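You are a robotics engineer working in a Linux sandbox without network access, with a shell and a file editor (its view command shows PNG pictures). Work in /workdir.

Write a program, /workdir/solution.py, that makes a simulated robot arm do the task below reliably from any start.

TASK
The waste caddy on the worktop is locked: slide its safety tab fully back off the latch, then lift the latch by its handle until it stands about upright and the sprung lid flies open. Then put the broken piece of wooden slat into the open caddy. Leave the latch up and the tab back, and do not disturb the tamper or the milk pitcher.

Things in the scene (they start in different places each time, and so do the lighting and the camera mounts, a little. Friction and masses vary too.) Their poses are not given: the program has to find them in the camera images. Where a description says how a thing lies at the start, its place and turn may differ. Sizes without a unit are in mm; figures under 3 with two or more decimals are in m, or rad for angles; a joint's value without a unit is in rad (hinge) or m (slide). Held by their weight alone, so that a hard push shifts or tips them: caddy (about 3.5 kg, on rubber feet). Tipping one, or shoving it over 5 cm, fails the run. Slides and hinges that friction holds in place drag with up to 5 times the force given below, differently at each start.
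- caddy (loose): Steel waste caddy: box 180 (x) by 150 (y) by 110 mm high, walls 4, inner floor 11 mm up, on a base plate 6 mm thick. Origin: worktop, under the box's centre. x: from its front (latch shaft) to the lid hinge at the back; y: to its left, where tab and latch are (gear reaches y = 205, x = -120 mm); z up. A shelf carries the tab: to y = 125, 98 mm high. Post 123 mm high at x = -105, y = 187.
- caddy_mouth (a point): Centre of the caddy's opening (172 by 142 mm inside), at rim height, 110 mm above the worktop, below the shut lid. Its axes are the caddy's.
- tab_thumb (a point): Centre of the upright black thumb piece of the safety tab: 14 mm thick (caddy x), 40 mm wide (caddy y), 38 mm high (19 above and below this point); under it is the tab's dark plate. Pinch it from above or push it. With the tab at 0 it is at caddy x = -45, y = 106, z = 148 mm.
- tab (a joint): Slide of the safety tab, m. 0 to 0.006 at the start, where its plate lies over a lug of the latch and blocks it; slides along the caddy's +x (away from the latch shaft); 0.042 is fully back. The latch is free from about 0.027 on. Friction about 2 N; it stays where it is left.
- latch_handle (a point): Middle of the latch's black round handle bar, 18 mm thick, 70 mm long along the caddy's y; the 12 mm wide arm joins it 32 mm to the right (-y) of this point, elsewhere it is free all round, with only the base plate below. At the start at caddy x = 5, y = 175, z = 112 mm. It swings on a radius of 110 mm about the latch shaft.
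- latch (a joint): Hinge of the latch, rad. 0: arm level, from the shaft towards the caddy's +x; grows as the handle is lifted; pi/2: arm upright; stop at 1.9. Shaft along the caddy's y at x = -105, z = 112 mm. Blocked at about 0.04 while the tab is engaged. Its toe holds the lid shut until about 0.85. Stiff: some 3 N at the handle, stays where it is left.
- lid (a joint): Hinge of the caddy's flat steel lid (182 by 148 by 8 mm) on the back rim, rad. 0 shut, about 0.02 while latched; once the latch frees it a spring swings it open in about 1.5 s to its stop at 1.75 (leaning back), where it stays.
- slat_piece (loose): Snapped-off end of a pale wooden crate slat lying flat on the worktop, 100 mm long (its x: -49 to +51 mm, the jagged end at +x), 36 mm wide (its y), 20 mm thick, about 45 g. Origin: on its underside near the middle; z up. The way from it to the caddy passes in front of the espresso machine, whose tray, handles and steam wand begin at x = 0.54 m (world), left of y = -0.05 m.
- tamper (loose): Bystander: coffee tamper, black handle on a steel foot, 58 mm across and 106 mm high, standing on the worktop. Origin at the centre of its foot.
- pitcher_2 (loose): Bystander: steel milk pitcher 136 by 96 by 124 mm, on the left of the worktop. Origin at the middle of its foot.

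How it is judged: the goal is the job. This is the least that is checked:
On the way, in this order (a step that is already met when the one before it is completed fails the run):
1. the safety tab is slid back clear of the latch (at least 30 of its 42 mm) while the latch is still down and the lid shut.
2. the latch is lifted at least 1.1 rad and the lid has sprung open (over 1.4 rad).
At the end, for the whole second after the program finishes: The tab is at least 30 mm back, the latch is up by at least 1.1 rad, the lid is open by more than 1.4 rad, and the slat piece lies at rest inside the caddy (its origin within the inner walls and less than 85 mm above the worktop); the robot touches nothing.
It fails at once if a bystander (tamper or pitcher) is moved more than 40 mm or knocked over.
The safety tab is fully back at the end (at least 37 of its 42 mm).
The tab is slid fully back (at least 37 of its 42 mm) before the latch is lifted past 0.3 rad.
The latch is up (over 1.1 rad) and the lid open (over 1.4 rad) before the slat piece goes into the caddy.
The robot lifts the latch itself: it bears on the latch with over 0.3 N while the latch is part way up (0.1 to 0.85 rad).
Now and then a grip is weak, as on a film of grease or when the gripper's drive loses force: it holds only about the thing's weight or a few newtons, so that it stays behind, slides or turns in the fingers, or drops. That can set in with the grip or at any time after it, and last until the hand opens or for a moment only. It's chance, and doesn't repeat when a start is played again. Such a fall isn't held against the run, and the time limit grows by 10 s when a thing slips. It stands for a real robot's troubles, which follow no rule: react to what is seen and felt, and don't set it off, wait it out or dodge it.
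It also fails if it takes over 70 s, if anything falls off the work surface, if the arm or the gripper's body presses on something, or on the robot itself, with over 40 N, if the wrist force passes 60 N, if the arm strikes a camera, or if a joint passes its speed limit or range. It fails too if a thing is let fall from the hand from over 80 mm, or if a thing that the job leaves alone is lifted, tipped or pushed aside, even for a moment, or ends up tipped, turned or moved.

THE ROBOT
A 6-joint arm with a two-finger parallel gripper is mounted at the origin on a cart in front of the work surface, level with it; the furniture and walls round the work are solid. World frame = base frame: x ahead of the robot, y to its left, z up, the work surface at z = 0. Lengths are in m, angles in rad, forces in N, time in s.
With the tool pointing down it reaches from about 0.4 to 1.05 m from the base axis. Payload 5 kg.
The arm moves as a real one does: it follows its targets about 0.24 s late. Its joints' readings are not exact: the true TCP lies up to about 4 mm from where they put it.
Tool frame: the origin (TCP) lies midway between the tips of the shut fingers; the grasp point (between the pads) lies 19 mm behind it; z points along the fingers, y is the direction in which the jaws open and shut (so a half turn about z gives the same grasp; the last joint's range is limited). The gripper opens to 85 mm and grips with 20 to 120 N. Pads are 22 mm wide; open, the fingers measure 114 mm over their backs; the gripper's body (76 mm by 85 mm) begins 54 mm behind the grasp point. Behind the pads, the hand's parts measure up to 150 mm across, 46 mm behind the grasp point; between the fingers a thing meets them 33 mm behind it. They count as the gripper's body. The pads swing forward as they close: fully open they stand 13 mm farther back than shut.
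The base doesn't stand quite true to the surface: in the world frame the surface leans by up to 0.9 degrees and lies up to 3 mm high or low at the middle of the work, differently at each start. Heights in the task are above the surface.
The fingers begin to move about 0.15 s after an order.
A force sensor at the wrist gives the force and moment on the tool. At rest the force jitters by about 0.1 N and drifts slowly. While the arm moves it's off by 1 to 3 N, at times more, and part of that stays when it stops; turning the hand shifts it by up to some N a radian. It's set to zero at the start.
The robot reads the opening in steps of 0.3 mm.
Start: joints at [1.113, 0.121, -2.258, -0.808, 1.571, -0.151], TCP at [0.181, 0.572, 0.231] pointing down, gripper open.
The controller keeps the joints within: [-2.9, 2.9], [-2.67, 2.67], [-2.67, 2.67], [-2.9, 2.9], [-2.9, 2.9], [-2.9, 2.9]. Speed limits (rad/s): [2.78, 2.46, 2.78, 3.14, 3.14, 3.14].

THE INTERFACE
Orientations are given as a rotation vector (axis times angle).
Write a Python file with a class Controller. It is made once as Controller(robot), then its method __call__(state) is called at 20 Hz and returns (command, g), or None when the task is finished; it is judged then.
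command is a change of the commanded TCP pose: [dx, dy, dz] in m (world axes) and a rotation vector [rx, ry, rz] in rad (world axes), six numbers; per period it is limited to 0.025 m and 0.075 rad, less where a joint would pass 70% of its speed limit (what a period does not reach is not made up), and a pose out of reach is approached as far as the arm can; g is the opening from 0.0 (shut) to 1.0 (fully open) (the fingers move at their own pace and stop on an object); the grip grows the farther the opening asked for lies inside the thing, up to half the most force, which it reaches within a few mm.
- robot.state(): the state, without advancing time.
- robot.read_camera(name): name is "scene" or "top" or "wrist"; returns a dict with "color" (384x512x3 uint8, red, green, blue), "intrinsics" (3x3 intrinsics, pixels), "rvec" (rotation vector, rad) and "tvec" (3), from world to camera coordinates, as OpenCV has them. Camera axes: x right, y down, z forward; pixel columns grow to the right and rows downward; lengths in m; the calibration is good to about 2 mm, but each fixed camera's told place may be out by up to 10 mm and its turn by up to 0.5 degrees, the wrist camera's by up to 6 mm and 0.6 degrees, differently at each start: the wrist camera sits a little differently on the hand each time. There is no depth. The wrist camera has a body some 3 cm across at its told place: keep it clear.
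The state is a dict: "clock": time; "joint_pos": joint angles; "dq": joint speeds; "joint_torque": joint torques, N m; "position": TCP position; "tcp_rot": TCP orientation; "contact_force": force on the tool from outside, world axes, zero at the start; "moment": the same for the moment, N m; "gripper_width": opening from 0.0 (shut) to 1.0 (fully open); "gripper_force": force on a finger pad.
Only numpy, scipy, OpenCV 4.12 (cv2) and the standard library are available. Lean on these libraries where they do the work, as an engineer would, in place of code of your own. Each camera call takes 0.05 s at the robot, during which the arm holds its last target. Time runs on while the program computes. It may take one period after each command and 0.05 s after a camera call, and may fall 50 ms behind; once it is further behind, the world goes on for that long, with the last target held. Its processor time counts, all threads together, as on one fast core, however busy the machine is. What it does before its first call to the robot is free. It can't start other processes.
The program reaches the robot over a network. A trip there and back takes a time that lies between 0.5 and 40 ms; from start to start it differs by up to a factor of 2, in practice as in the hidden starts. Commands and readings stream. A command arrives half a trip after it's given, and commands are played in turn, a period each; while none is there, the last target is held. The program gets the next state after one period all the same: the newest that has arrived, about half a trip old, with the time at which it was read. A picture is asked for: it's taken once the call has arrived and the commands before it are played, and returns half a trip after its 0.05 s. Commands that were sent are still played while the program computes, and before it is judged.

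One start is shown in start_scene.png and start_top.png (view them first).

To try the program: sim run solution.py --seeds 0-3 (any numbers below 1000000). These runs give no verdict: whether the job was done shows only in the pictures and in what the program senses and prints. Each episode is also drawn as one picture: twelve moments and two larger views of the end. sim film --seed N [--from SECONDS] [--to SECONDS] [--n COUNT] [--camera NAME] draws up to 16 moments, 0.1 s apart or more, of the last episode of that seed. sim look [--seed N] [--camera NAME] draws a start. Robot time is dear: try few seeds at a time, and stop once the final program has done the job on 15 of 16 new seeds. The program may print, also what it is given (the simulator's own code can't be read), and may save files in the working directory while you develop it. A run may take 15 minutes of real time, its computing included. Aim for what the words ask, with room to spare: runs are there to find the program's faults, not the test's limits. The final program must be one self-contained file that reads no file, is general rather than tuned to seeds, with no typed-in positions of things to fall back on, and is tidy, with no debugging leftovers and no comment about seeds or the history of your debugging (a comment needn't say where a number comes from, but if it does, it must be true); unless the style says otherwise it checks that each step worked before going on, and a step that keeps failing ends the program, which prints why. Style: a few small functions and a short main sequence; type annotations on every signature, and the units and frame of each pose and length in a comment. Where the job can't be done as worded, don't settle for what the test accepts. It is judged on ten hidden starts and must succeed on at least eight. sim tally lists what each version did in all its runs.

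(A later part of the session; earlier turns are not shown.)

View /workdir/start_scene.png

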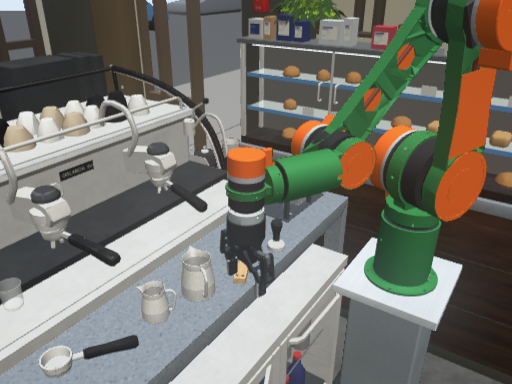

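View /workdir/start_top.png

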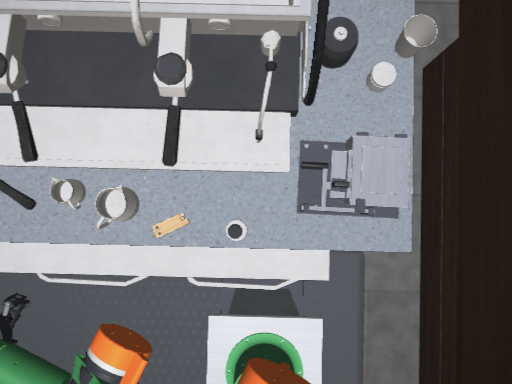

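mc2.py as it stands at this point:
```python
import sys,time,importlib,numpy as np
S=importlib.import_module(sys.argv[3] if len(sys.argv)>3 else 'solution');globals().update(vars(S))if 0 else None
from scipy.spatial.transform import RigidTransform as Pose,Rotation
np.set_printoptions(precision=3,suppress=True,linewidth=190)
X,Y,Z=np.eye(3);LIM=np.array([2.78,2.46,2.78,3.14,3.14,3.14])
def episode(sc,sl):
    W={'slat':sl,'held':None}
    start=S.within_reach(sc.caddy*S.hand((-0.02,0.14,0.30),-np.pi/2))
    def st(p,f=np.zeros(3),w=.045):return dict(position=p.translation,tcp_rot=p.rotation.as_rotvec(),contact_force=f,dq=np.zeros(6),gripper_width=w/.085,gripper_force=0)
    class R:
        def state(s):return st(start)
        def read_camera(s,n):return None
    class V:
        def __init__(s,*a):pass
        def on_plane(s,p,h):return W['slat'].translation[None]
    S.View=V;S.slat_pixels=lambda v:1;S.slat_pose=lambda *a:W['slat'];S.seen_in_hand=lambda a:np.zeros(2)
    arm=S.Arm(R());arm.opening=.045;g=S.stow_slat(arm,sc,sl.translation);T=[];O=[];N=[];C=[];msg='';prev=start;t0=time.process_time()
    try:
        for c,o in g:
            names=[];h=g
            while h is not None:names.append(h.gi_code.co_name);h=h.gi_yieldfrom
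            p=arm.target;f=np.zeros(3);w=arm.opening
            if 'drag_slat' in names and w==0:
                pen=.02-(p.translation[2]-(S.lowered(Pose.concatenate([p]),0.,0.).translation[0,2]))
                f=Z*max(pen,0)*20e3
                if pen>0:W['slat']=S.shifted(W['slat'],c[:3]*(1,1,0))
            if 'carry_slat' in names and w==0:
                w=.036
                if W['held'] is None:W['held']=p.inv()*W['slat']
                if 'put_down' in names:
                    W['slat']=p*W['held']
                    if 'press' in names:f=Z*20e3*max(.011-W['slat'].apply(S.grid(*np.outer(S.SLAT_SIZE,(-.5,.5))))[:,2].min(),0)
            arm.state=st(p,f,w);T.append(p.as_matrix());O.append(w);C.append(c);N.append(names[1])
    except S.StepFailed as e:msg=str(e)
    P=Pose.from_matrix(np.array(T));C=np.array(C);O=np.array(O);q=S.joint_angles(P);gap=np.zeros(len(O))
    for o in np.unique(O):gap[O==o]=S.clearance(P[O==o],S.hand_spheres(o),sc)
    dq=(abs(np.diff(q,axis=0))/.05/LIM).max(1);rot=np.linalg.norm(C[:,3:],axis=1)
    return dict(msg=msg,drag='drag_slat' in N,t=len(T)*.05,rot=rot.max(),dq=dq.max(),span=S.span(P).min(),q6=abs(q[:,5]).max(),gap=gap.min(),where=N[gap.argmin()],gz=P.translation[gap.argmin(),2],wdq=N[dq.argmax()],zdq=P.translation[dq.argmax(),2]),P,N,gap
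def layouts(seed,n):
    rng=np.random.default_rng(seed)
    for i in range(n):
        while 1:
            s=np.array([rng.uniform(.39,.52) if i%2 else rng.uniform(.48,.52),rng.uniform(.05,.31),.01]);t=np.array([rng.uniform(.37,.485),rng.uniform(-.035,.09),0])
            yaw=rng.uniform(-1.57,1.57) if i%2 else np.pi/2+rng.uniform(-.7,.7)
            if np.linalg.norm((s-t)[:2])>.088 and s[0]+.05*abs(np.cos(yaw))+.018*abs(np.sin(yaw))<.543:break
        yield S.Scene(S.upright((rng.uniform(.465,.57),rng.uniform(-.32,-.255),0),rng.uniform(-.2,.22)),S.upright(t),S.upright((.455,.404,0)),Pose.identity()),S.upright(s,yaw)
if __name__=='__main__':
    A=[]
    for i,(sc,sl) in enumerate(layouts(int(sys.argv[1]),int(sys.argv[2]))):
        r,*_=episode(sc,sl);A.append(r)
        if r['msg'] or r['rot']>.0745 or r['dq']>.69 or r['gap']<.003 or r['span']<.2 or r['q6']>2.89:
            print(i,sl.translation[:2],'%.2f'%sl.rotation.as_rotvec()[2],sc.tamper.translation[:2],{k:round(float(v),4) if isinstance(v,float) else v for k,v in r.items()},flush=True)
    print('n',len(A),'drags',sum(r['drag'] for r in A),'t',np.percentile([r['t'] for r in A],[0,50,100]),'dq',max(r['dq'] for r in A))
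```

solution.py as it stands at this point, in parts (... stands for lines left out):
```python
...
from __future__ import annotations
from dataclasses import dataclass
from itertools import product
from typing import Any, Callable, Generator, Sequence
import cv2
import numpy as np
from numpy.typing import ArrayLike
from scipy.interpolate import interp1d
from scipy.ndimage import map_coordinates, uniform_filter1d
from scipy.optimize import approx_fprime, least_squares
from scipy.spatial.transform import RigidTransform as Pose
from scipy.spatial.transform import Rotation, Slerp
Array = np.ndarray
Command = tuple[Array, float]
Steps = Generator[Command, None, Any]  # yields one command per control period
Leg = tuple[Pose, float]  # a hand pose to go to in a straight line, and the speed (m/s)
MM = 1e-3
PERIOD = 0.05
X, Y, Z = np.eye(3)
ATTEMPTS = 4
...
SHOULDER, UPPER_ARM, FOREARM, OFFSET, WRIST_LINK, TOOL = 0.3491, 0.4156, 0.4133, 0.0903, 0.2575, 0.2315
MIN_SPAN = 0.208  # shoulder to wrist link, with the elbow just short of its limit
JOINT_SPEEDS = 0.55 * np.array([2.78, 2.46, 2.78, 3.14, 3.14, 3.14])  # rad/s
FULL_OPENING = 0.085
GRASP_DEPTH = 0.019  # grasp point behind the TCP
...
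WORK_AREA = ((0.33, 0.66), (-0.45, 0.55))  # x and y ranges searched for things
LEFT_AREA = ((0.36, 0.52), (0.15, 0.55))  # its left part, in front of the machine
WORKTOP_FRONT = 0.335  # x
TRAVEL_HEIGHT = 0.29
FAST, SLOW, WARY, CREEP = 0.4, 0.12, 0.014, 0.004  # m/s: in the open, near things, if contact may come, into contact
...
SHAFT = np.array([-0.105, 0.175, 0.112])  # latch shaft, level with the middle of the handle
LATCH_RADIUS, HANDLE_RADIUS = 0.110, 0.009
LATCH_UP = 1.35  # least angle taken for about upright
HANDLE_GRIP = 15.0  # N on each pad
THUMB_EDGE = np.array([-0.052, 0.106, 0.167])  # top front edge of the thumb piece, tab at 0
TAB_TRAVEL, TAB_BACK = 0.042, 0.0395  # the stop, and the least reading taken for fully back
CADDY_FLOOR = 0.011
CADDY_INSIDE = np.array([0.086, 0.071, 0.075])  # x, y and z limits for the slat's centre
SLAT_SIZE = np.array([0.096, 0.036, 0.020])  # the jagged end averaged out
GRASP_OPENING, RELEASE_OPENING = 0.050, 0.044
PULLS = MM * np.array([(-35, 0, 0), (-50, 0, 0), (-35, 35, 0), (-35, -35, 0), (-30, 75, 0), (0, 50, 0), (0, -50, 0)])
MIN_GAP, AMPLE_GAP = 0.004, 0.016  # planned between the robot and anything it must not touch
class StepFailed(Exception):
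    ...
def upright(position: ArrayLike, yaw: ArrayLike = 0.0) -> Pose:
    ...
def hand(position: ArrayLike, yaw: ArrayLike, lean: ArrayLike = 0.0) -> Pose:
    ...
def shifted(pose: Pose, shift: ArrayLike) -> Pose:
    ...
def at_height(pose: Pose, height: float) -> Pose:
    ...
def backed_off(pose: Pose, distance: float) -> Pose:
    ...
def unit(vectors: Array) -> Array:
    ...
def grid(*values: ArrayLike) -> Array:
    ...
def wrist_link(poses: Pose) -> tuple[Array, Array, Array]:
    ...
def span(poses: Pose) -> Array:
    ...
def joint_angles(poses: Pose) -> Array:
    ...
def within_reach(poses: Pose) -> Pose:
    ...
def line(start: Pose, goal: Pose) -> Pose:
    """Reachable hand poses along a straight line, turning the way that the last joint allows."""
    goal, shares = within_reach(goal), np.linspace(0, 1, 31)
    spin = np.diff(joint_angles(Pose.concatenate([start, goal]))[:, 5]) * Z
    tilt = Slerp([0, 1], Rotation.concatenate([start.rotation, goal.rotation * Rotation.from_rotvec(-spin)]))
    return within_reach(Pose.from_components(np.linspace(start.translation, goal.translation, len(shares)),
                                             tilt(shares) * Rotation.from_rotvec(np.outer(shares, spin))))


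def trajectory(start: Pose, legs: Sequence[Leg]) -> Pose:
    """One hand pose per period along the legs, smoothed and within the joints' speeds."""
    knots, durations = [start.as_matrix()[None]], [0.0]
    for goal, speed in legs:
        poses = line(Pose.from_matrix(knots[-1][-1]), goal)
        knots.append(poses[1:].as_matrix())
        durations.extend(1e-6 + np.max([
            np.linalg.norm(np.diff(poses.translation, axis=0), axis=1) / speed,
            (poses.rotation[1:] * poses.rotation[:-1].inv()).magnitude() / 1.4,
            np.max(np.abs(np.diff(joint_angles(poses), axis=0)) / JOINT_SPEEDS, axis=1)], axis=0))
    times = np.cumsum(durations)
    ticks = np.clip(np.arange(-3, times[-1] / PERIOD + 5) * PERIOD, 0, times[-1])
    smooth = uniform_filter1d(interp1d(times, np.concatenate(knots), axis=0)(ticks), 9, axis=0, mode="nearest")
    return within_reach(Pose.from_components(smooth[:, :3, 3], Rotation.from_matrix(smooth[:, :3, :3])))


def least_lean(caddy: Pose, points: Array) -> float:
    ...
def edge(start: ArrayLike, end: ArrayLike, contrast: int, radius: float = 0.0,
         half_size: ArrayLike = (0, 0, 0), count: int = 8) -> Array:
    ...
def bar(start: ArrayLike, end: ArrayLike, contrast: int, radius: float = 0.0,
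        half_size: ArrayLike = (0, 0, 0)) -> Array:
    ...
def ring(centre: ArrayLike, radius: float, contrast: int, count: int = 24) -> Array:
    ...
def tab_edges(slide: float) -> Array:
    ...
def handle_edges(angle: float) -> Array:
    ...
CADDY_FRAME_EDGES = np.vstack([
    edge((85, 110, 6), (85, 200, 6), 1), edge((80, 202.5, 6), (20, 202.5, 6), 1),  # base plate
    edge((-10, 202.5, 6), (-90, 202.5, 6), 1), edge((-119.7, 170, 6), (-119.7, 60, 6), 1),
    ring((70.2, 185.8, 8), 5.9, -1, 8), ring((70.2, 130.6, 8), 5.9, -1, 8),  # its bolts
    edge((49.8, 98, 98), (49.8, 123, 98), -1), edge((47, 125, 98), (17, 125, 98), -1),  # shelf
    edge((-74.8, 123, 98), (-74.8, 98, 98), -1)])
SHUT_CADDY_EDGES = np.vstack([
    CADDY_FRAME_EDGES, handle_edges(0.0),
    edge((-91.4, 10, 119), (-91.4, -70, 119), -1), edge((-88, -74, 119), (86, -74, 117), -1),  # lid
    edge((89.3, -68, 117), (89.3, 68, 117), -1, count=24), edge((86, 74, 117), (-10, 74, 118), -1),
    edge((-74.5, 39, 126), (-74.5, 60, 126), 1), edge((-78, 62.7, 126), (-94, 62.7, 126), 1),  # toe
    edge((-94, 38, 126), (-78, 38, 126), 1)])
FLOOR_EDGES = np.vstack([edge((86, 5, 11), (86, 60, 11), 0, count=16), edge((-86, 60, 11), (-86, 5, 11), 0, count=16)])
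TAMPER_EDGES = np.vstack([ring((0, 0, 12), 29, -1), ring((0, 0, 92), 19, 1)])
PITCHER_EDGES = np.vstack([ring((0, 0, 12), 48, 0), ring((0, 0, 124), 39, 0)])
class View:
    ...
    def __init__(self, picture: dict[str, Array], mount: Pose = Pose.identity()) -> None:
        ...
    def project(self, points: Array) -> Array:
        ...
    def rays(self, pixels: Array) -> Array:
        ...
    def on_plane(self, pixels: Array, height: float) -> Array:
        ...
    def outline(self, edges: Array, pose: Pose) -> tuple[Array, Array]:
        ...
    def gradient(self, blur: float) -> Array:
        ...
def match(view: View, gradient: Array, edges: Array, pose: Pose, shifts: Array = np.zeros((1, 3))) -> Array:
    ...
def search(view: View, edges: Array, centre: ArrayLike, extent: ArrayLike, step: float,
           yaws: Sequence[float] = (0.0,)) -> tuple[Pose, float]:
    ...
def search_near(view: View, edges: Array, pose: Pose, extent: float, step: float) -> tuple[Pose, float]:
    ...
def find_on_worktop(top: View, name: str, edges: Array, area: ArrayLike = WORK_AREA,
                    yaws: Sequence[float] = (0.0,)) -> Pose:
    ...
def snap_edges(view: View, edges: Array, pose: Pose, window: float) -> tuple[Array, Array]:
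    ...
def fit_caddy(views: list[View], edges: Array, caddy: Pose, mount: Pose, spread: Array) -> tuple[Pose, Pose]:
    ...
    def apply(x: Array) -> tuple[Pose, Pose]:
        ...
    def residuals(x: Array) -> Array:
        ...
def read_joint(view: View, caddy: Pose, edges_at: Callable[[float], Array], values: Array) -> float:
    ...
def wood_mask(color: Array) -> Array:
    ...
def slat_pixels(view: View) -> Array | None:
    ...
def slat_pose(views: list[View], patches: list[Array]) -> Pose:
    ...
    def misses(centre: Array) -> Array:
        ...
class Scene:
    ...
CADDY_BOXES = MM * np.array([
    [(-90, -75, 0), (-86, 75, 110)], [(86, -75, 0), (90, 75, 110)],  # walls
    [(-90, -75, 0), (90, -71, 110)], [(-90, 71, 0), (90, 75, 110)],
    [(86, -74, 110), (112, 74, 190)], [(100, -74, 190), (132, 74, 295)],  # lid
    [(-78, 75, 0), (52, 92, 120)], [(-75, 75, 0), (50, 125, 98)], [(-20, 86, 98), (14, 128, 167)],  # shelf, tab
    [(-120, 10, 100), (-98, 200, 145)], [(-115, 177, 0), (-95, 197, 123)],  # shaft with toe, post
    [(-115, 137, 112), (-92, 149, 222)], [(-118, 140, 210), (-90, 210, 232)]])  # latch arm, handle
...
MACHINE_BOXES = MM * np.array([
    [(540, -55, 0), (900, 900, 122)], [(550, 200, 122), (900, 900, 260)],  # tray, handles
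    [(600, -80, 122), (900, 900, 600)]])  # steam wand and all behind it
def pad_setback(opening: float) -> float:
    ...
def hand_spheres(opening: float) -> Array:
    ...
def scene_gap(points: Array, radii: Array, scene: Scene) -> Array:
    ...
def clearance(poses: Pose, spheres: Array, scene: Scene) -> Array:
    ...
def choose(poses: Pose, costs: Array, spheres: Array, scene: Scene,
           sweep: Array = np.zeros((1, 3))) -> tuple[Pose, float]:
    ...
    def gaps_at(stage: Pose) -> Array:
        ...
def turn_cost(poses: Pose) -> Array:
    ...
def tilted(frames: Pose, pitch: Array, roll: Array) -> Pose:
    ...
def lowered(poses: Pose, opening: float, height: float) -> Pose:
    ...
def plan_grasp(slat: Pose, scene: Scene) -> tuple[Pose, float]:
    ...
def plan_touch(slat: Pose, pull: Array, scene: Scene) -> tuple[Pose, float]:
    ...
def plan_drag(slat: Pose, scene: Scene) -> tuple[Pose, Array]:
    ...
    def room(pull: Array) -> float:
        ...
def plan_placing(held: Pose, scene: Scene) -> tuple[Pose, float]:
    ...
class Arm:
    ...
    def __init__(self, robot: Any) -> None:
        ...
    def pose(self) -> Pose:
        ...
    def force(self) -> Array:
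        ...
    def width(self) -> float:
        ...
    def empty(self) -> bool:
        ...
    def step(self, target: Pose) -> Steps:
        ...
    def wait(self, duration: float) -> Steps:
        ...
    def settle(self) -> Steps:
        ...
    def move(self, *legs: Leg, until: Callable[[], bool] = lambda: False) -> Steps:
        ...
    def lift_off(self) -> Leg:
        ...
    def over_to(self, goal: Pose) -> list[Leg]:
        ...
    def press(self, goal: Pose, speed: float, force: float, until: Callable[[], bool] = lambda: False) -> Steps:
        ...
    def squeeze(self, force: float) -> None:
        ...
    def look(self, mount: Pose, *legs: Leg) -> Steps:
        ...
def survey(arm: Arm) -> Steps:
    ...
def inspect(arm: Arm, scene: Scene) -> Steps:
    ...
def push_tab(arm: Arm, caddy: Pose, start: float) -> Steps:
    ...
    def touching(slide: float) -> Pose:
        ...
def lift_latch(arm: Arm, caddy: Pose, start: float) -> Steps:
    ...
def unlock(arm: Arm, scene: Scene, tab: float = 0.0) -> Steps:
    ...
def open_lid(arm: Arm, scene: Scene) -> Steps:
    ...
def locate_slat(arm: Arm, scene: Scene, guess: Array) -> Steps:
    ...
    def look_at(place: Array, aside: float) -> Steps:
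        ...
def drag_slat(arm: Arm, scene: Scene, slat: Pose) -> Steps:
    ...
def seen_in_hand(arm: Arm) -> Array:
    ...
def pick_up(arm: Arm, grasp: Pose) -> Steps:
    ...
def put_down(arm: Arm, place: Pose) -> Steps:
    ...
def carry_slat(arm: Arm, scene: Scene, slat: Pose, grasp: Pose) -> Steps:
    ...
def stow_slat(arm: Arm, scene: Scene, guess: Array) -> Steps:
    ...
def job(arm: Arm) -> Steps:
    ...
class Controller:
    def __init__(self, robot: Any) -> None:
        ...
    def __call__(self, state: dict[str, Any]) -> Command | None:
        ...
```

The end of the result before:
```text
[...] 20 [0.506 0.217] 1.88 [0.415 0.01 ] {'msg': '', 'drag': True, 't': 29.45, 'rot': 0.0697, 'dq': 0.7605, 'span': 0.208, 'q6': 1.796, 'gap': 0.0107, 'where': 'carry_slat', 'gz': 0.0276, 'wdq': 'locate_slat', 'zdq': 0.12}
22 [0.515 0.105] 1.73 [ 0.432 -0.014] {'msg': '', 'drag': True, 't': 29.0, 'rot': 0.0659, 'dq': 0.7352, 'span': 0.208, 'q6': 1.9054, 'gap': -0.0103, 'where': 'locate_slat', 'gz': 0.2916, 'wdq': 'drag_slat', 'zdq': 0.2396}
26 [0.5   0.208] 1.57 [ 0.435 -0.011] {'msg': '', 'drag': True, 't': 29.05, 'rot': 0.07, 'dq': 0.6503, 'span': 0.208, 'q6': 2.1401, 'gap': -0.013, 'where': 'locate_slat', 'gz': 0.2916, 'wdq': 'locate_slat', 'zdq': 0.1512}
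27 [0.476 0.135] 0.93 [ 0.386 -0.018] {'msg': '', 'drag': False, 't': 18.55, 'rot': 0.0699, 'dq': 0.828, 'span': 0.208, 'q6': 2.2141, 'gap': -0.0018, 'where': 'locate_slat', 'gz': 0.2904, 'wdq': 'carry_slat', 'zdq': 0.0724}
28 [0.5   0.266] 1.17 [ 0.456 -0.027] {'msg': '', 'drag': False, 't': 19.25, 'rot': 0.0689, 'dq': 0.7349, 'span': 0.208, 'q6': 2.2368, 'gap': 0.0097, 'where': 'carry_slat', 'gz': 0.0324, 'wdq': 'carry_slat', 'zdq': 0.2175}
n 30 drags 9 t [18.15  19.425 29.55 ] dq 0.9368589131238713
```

```bash
cd /workdir && python3 - <<'E'
s=open('solution.py').read()
a="    return within_reach(Pose.from_components(smooth[:, :3, 3], Rotation.from_matrix(smooth[:, :3, :3])))"
assert a in s
open('solution.py','w').write(s.replace(a,"    return Pose.from_components(smooth[:, :3, 3], Rotation.from_matrix(smooth[:, :3, :3]))"))
E
cat > why.py <<'E'
import sys
args=sys.argv[1:];sys.argv=sys.argv[:1]
from mc2 import *
for a in args:
    seed,i=map(int,a.split(':'));sc,sl=list(layouts(seed,i+1))[-1]
    r,P,N,gap=episode(sc,sl);k=int(gap.argmin());p=P[k];sp=S.hand_spheres(.05)
    pts=p.apply(sp[:,:3]);g=np.array([S.scene_gap(x[None,None],rr[None,None],sc)[0] for x,rr in zip(pts,sp[:,3])]);j=g.argmin()
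    print(a,N[k],k,len(N),'gap %.4f'%gap[k],'tcp',p.translation,'rot',p.rotation.as_euler('ZYX'),'sphere',sp[j],g[j].round(4),'world',pts[j],'caddy',sc.caddy.inv().apply(pts[j]),'C',sc.caddy.translation,sc.caddy.rotation.as_rotvec()[2].round(2),'dq %.2f span %.4f'%(r['dq'],r['span']))
E
export OMP_NUM_THREADS=1 OPENBLAS_NUM_THREADS=1; python3 why.py 1:18 1:26 2:9 2:14 2:28 3:1 3:7 3:12 3:15 3:22 3:26 3:27 2:8
```

```text
1:18 carry_slat 203 384 gap 0.0006 tcp [ 0.509 -0.11   0.29 ] rot [ 0.236 -0.044  3.037] sphere [ 0.078  0.    -0.144  0.024] 0.0006 world [ 0.575 -0.079  0.437] caddy [0.059 0.186 0.437] C [ 0.529 -0.268  0.   ] 0.06 dq 0.57 span 0.2204
1:26 locate_slat 9 598 gap -0.0045 tcp [ 0.535 -0.068  0.29 ] rot [-1.736  0.    -3.142] sphere [-0.005 -0.056 -0.099  0.013] -0.0045 world [ 0.591 -0.073  0.389] caddy [-0.002  0.223  0.389] C [ 0.557 -0.293  0.   ] -0.17 dq 0.57 span 0.2047
2:9 locate_slat 10 599 gap -0.0059 tcp [ 0.537 -0.067  0.29 ] rot [-1.747  0.    -3.142] sphere [-0.005 -0.056 -0.099  0.013] -0.0059 world [ 0.593 -0.072  0.389] caddy [-0.002  0.245  0.389] C [ 0.552 -0.313  0.   ] -0.18 dq 0.57 span 0.2050
2:14 locate_slat 8 382 gap -0.0091 tcp [ 0.54  -0.069  0.29 ] rot [-1.685 -0.     3.142] sphere [-0.005 -0.056 -0.099  0.013] -0.0091 world [ 0.596 -0.07   0.39 ] caddy [0.012 0.209 0.39 ] C [ 0.56  -0.276  0.   ] -0.11 dq 0.56 span 0.2048
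2:28 locate_slat 7 371 gap -0.0036 tcp [ 0.537 -0.085  0.292] rot [-1.677 -0.     3.142] sphere [-0.005 -0.056 -0.099  0.013] -0.0036 world [ 0.593 -0.086  0.391] caddy [0.019 0.194 0.391] C [ 0.554 -0.277  0.   ] -0.11 dq 0.57 span 0.2357
3:1 locate_slat 9 417 gap 0.0014 tcp [ 0.53  -0.075  0.29 ] rot [-1.77  -0.     3.142] sphere [-0.005 -0.056 -0.099  0.013] 0.0014 world [ 0.586 -0.081  0.389] caddy [0.003 0.225 0.389] C [ 0.538 -0.301  0.   ] -0.2 dq 0.57 span 0.2050
3:7 carry_slat 206 385 gap 0.0003 tcp [ 0.532 -0.084  0.29 ] rot [ 0.096 -0.226 -3.102] sphere [ 0.078  0.    -0.144  0.024] 0.0003 world [ 0.576 -0.086  0.448] caddy [0.067 0.214 0.448] C [ 0.554 -0.309  0.   ] 0.21 dq 0.57 span 0.2402
3:12 carry_slat 79 371 gap 0.0001 tcp [0.493 0.116 0.067] rot [-1.862  0.44  -3.075] sphere [-0.005 -0.046 -0.055  0.012] 0.0001 world [0.528 0.084 0.121] caddy [-0.059  0.362  0.121] C [ 0.53  -0.282  0.   ] -0.16 dq 0.57 span 0.2047
3:15 locate_slat 6 415 gap -0.0130 tcp [ 0.549 -0.077  0.293] rot [-1.71   0.     3.142] sphere [-0.005 -0.056 -0.099  0.013] -0.013 world [ 0.605 -0.08   0.392] caddy [0.022 0.18  0.392] C [ 0.558 -0.255  0.   ] -0.14 dq 0.57 span 0.2224
3:22 locate_slat 7 580 gap -0.0103 tcp [ 0.541 -0.073  0.292] rot [-1.714  0.    -3.142] sphere [-0.005 -0.056 -0.099  0.013] -0.0103 world [ 0.597 -0.076  0.391] caddy [0.011 0.19  0.391] C [ 0.56  -0.263  0.   ] -0.14 dq 0.57 span 0.2047
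3:26 locate_slat 7 581 gap -0.0130 tcp [ 0.555 -0.07   0.292] rot [-1.762  0.    -3.142] sphere [-0.005 -0.056 -0.099  0.013] -0.013 world [ 0.611 -0.076  0.391] caddy [0.012 0.191 0.391] C [ 0.562 -0.261  0.   ] -0.19 dq 0.57 span 0.2052
3:27 locate_slat 8 371 gap -0.0018 tcp [ 0.533 -0.08   0.29 ] rot [-1.61   0.    -3.142] sphere [-0.005 -0.056 -0.099  0.013] -0.0018 world [ 0.589 -0.077  0.39 ] caddy [0.015 0.21  0.39 ] C [ 0.566 -0.286  0.   ] -0.04 dq 0.55 span 0.2047
2:8 carry_slat 357 589 gap 0.0166 tcp [0.47  0.182 0.006] rot [-1.306  0.    -2.992] sphere [ 0.005 -0.056 -0.099  0.013] 0.0169 world [0.51  0.187 0.113] caddy [-0.051  0.502  0.113] C [ 0.523 -0.317  0.   ] -0.08 dq 0.57 span 0.2048
```

```bash
cd /workdir && python3 - <<'E'
s=open('solution.py').read()
def rep(a,b):
    global s
    assert s.count(a)==1,a
    s=s.replace(a,b)
rep('''    goal, shares = within_reach(goal), np.linspace(0, 1, 31)
    spin = np.diff(joint_angles(Pose.concatenate([start, goal]))[:, 5]) * Z
''','''    shares = np.linspace(0, 1, 31)
    spin = np.diff(joint_angles(within_reach(Pose.concatenate([start, goal])))[:, 5]) * Z
''')
rep('''        poses = line(Pose.from_matrix(knots[-1][-1]), goal)
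''','''        poses, start = line(start, goal), goal
''')
open('solution.py','w').write(s)
s=open('mc2.py').read()
s=s.replace("X,Y,Z=np.eye(3);","S.MACHINE_BOXES=np.vstack([S.MACHINE_BOXES[:2],[[(.6,-.03,.122),(.9,.9,.6)],[(.65,-.1,.122),(.9,.9,.6)]]]) if 0 else S.MACHINE_BOXES\nX,Y,Z=np.eye(3);")
s=s.replace("    for o in np.unique(O):gap","    MB=S.MACHINE_BOXES;S.MACHINE_BOXES=np.vstack([MB[:2],[[(.6,-.03,.122),(.9,.9,.6)],[(.65,-.1,.122),(.9,.9,.6)]]])\n    for o in np.unique(O):gap").replace("    dq=(abs","    S.MACHINE_BOXES=MB\n    dq=(abs")
open('mc2.py','w').write(s)
E
export OMP_NUM_THREADS=1 OPENBLAS_NUM_THREADS=1
for i in 1 2 3 4; do python3 mc2.py $i 80 > mc$i.txt 2>&1 & done; wait; tail -n 30 mc[1-4].txt
```

```text
==> mc1.txt <==
42 [0.502 0.291] 1.88 [ 0.37  -0.015] {'msg': 'the hand does not fit into the caddy with the slat', 'drag': True, 't': 13.7, 'rot': 0.0523, 'dq': 0.5669, 'span': 0.2049, 'q6': 1.8737, 'gap': 0.018, 'where': 'drag_slat', 'gz': 0.0228, 'wdq': 'locate_slat', 'zdq': 0.1494}
45 [0.437 0.279] 0.87 [0.394 0.035] {'msg': '', 'drag': False, 't': 18.8, 'rot': 0.0618, 'dq': 0.5665, 'span': 0.2535, 'q6': 2.6631, 'gap': 0.0004, 'where': 'locate_slat', 'gz': 0.29, 'wdq': 'carry_slat', 'zdq': 0.1167}
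63 [0.409 0.274] -0.49 [ 0.42  -0.001] {'msg': '', 'drag': False, 't': 19.3, 'rot': 0.07, 'dq': 0.5713, 'span': 0.2265, 'q6': 2.252, 'gap': -0.0057, 'where': 'locate_slat', 'gz': 0.29, 'wdq': 'carry_slat', 'zdq': 0.1239}
69 [0.467 0.281] 1.36 [ 0.428 -0.025] {'msg': '', 'drag': False, 't': 18.8, 'rot': 0.0171, 'dq': 0.5675, 'span': 0.2548, 'q6': 2.2479, 'gap': -0.0093, 'where': 'locate_slat', 'gz': 0.29, 'wdq': 'carry_slat', 'zdq': 0.1389}
n 80 drags 21 t [13.7  19.25 30.95] dq 0.5725835958728566

==> mc2.txt <==
9 [0.511 0.254] -1.54 [0.371 0.002] {'msg': '', 'drag': True, 't': 29.95, 'rot': 0.07, 'dq': 0.5662, 'span': 0.205, 'q6': 2.1988, 'gap': 0.0018, 'where': 'locate_slat', 'gz': 0.29, 'wdq': 'locate_slat', 'zdq': 0.157}
14 [0.488 0.193] 0.88 [ 0.403 -0.022] {'msg': '', 'drag': False, 't': 19.1, 'rot': 0.0699, 'dq': 0.5584, 'span': 0.2048, 'q6': 2.3775, 'gap': 0.0005, 'where': 'locate_slat', 'gz': 0.29, 'wdq': 'carry_slat', 'zdq': 0.1041}
18 [0.518 0.09 ] 1.56 [0.43 0.05] {'msg': 'the slat lies where the hand cannot get at it', 'drag': False, 't': 2.45, 'rot': 0.0, 'dq': 0.2701, 'span': 0.2787, 'q6': 1.5614, 'gap': 0.0313, 'where': 'locate_slat', 'gz': 0.29, 'wdq': 'locate_slat', 'zdq': 0.29}
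70 [0.492 0.206] 1.46 [ 0.431 -0.026] {'msg': '', 'drag': True, 't': 29.7, 'rot': 0.07, 'dq': 0.5718, 'span': 0.2047, 'q6': 2.0106, 'gap': -0.0009, 'where': 'locate_slat', 'gz': 0.29, 'wdq': 'carry_slat', 'zdq': 0.1377}
n 80 drags 26 t [ 2.45 19.2  31.35] dq 0.5725415409175731

==> mc3.txt <==
15 [0.46  0.294] 0.53 [0.384 0.017] {'msg': '', 'drag': False, 't': 20.75, 'rot': 0.07, 'dq': 0.5691, 'span': 0.2224, 'q6': 2.2358, 'gap': -0.006, 'where': 'locate_slat', 'gz': 0.29, 'wdq': 'carry_slat', 'zdq': 0.2119}
26 [0.5   0.208] 1.57 [ 0.435 -0.011] {'msg': '', 'drag': True, 't': 29.05, 'rot': 0.07, 'dq': 0.5724, 'span': 0.2052, 'q6': 2.1401, 'gap': -0.0085, 'where': 'locate_slat', 'gz': 0.29, 'wdq': 'carry_slat', 'zdq': 0.1906}
n 80 drags 25 t [18.15  19.325 30.1  ] dq 0.572641029740975

==> mc4.txt <==
5 [0.455 0.299] -0.60 [0.474 0.014] {'msg': '', 'drag': False, 't': 23.35, 'rot': 0.0701, 'dq': 0.5237, 'span': 0.2885, 'q6': 2.1812, 'gap': -0.009, 'where': 'carry_slat', 'gz': 0.29, 'wdq': 'carry_slat', 'zdq': 0.1111}
12 [0.508 0.267] 1.41 [0.415 0.059] {'msg': '', 'drag': True, 't': 29.9, 'rot': 0.07, 'dq': 0.5693, 'span': 0.2066, 'q6': 2.0843, 'gap': 0.0016, 'where': 'locate_slat', 'gz': 0.29, 'wdq': 'carry_slat', 'zdq': 0.1321}
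14 [0.499 0.247] 1.97 [0.471 0.044] {'msg': '', 'drag': False, 't': 18.65, 'rot': 0.0698, 'dq': 0.5653, 'span': 0.257, 'q6': 2.1764, 'gap': -0.0086, 'where': 'locate_slat', 'gz': 0.29, 'wdq': 'carry_slat', 'zdq': 0.1297}
46 [0.485 0.22 ] 1.50 [0.456 0.042] {'msg': '', 'drag': True, 't': 28.85, 'rot': 0.07, 'dq': 0.5703, 'span': 0.2049, 'q6': 2.1523, 'gap': -0.0025, 'where': 'locate_slat', 'gz': 0.29, 'wdq': 'drag_slat', 'zdq': 0.2057}
61 [0.46 0.18] -1.36 [0.443 0.019] {'msg': '', 'drag': False, 't': 18.25, 'rot': 0.0476, 'dq': 0.57, 'span': 0.2353, 'q6': 2.0941, 'gap': 0.0012, 'where': 'locate_slat', 'gz': 0.29, 'wdq': 'carry_slat', 'zdq': 0.129}
70 [0.519 0.141] 1.58 [0.483 0.056] {'msg': 'the slat lies where the hand cannot get at it', 'drag': False, 't': 2.65, 'rot': 0.0, 'dq': 0.2789, 'span': 0.2859, 'q6': 1.7891, 'gap': 0.0227, 'where': 'locate_slat', 'gz': 0.29, 'wdq': 'locate_slat', 'zdq': 0.29}
78 [0.515 0.3  ] 1.60 [ 0.435 -0.024] {'msg': 'the slat lies where the hand cannot get at it', 'drag': False, 't': 3.0, 'rot': 0.0, 'dq': 0.307, 'span': 0.2692, 'q6': 2.1096, 'gap': 0.0509, 'where': 'locate_slat', 'gz': 0.29, 'wdq': 'locate_slat', 'zdq': 0.29}
n 80 drags 19 t [ 2.65  19.125 30.35 ] dq 0.572568276226835
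```

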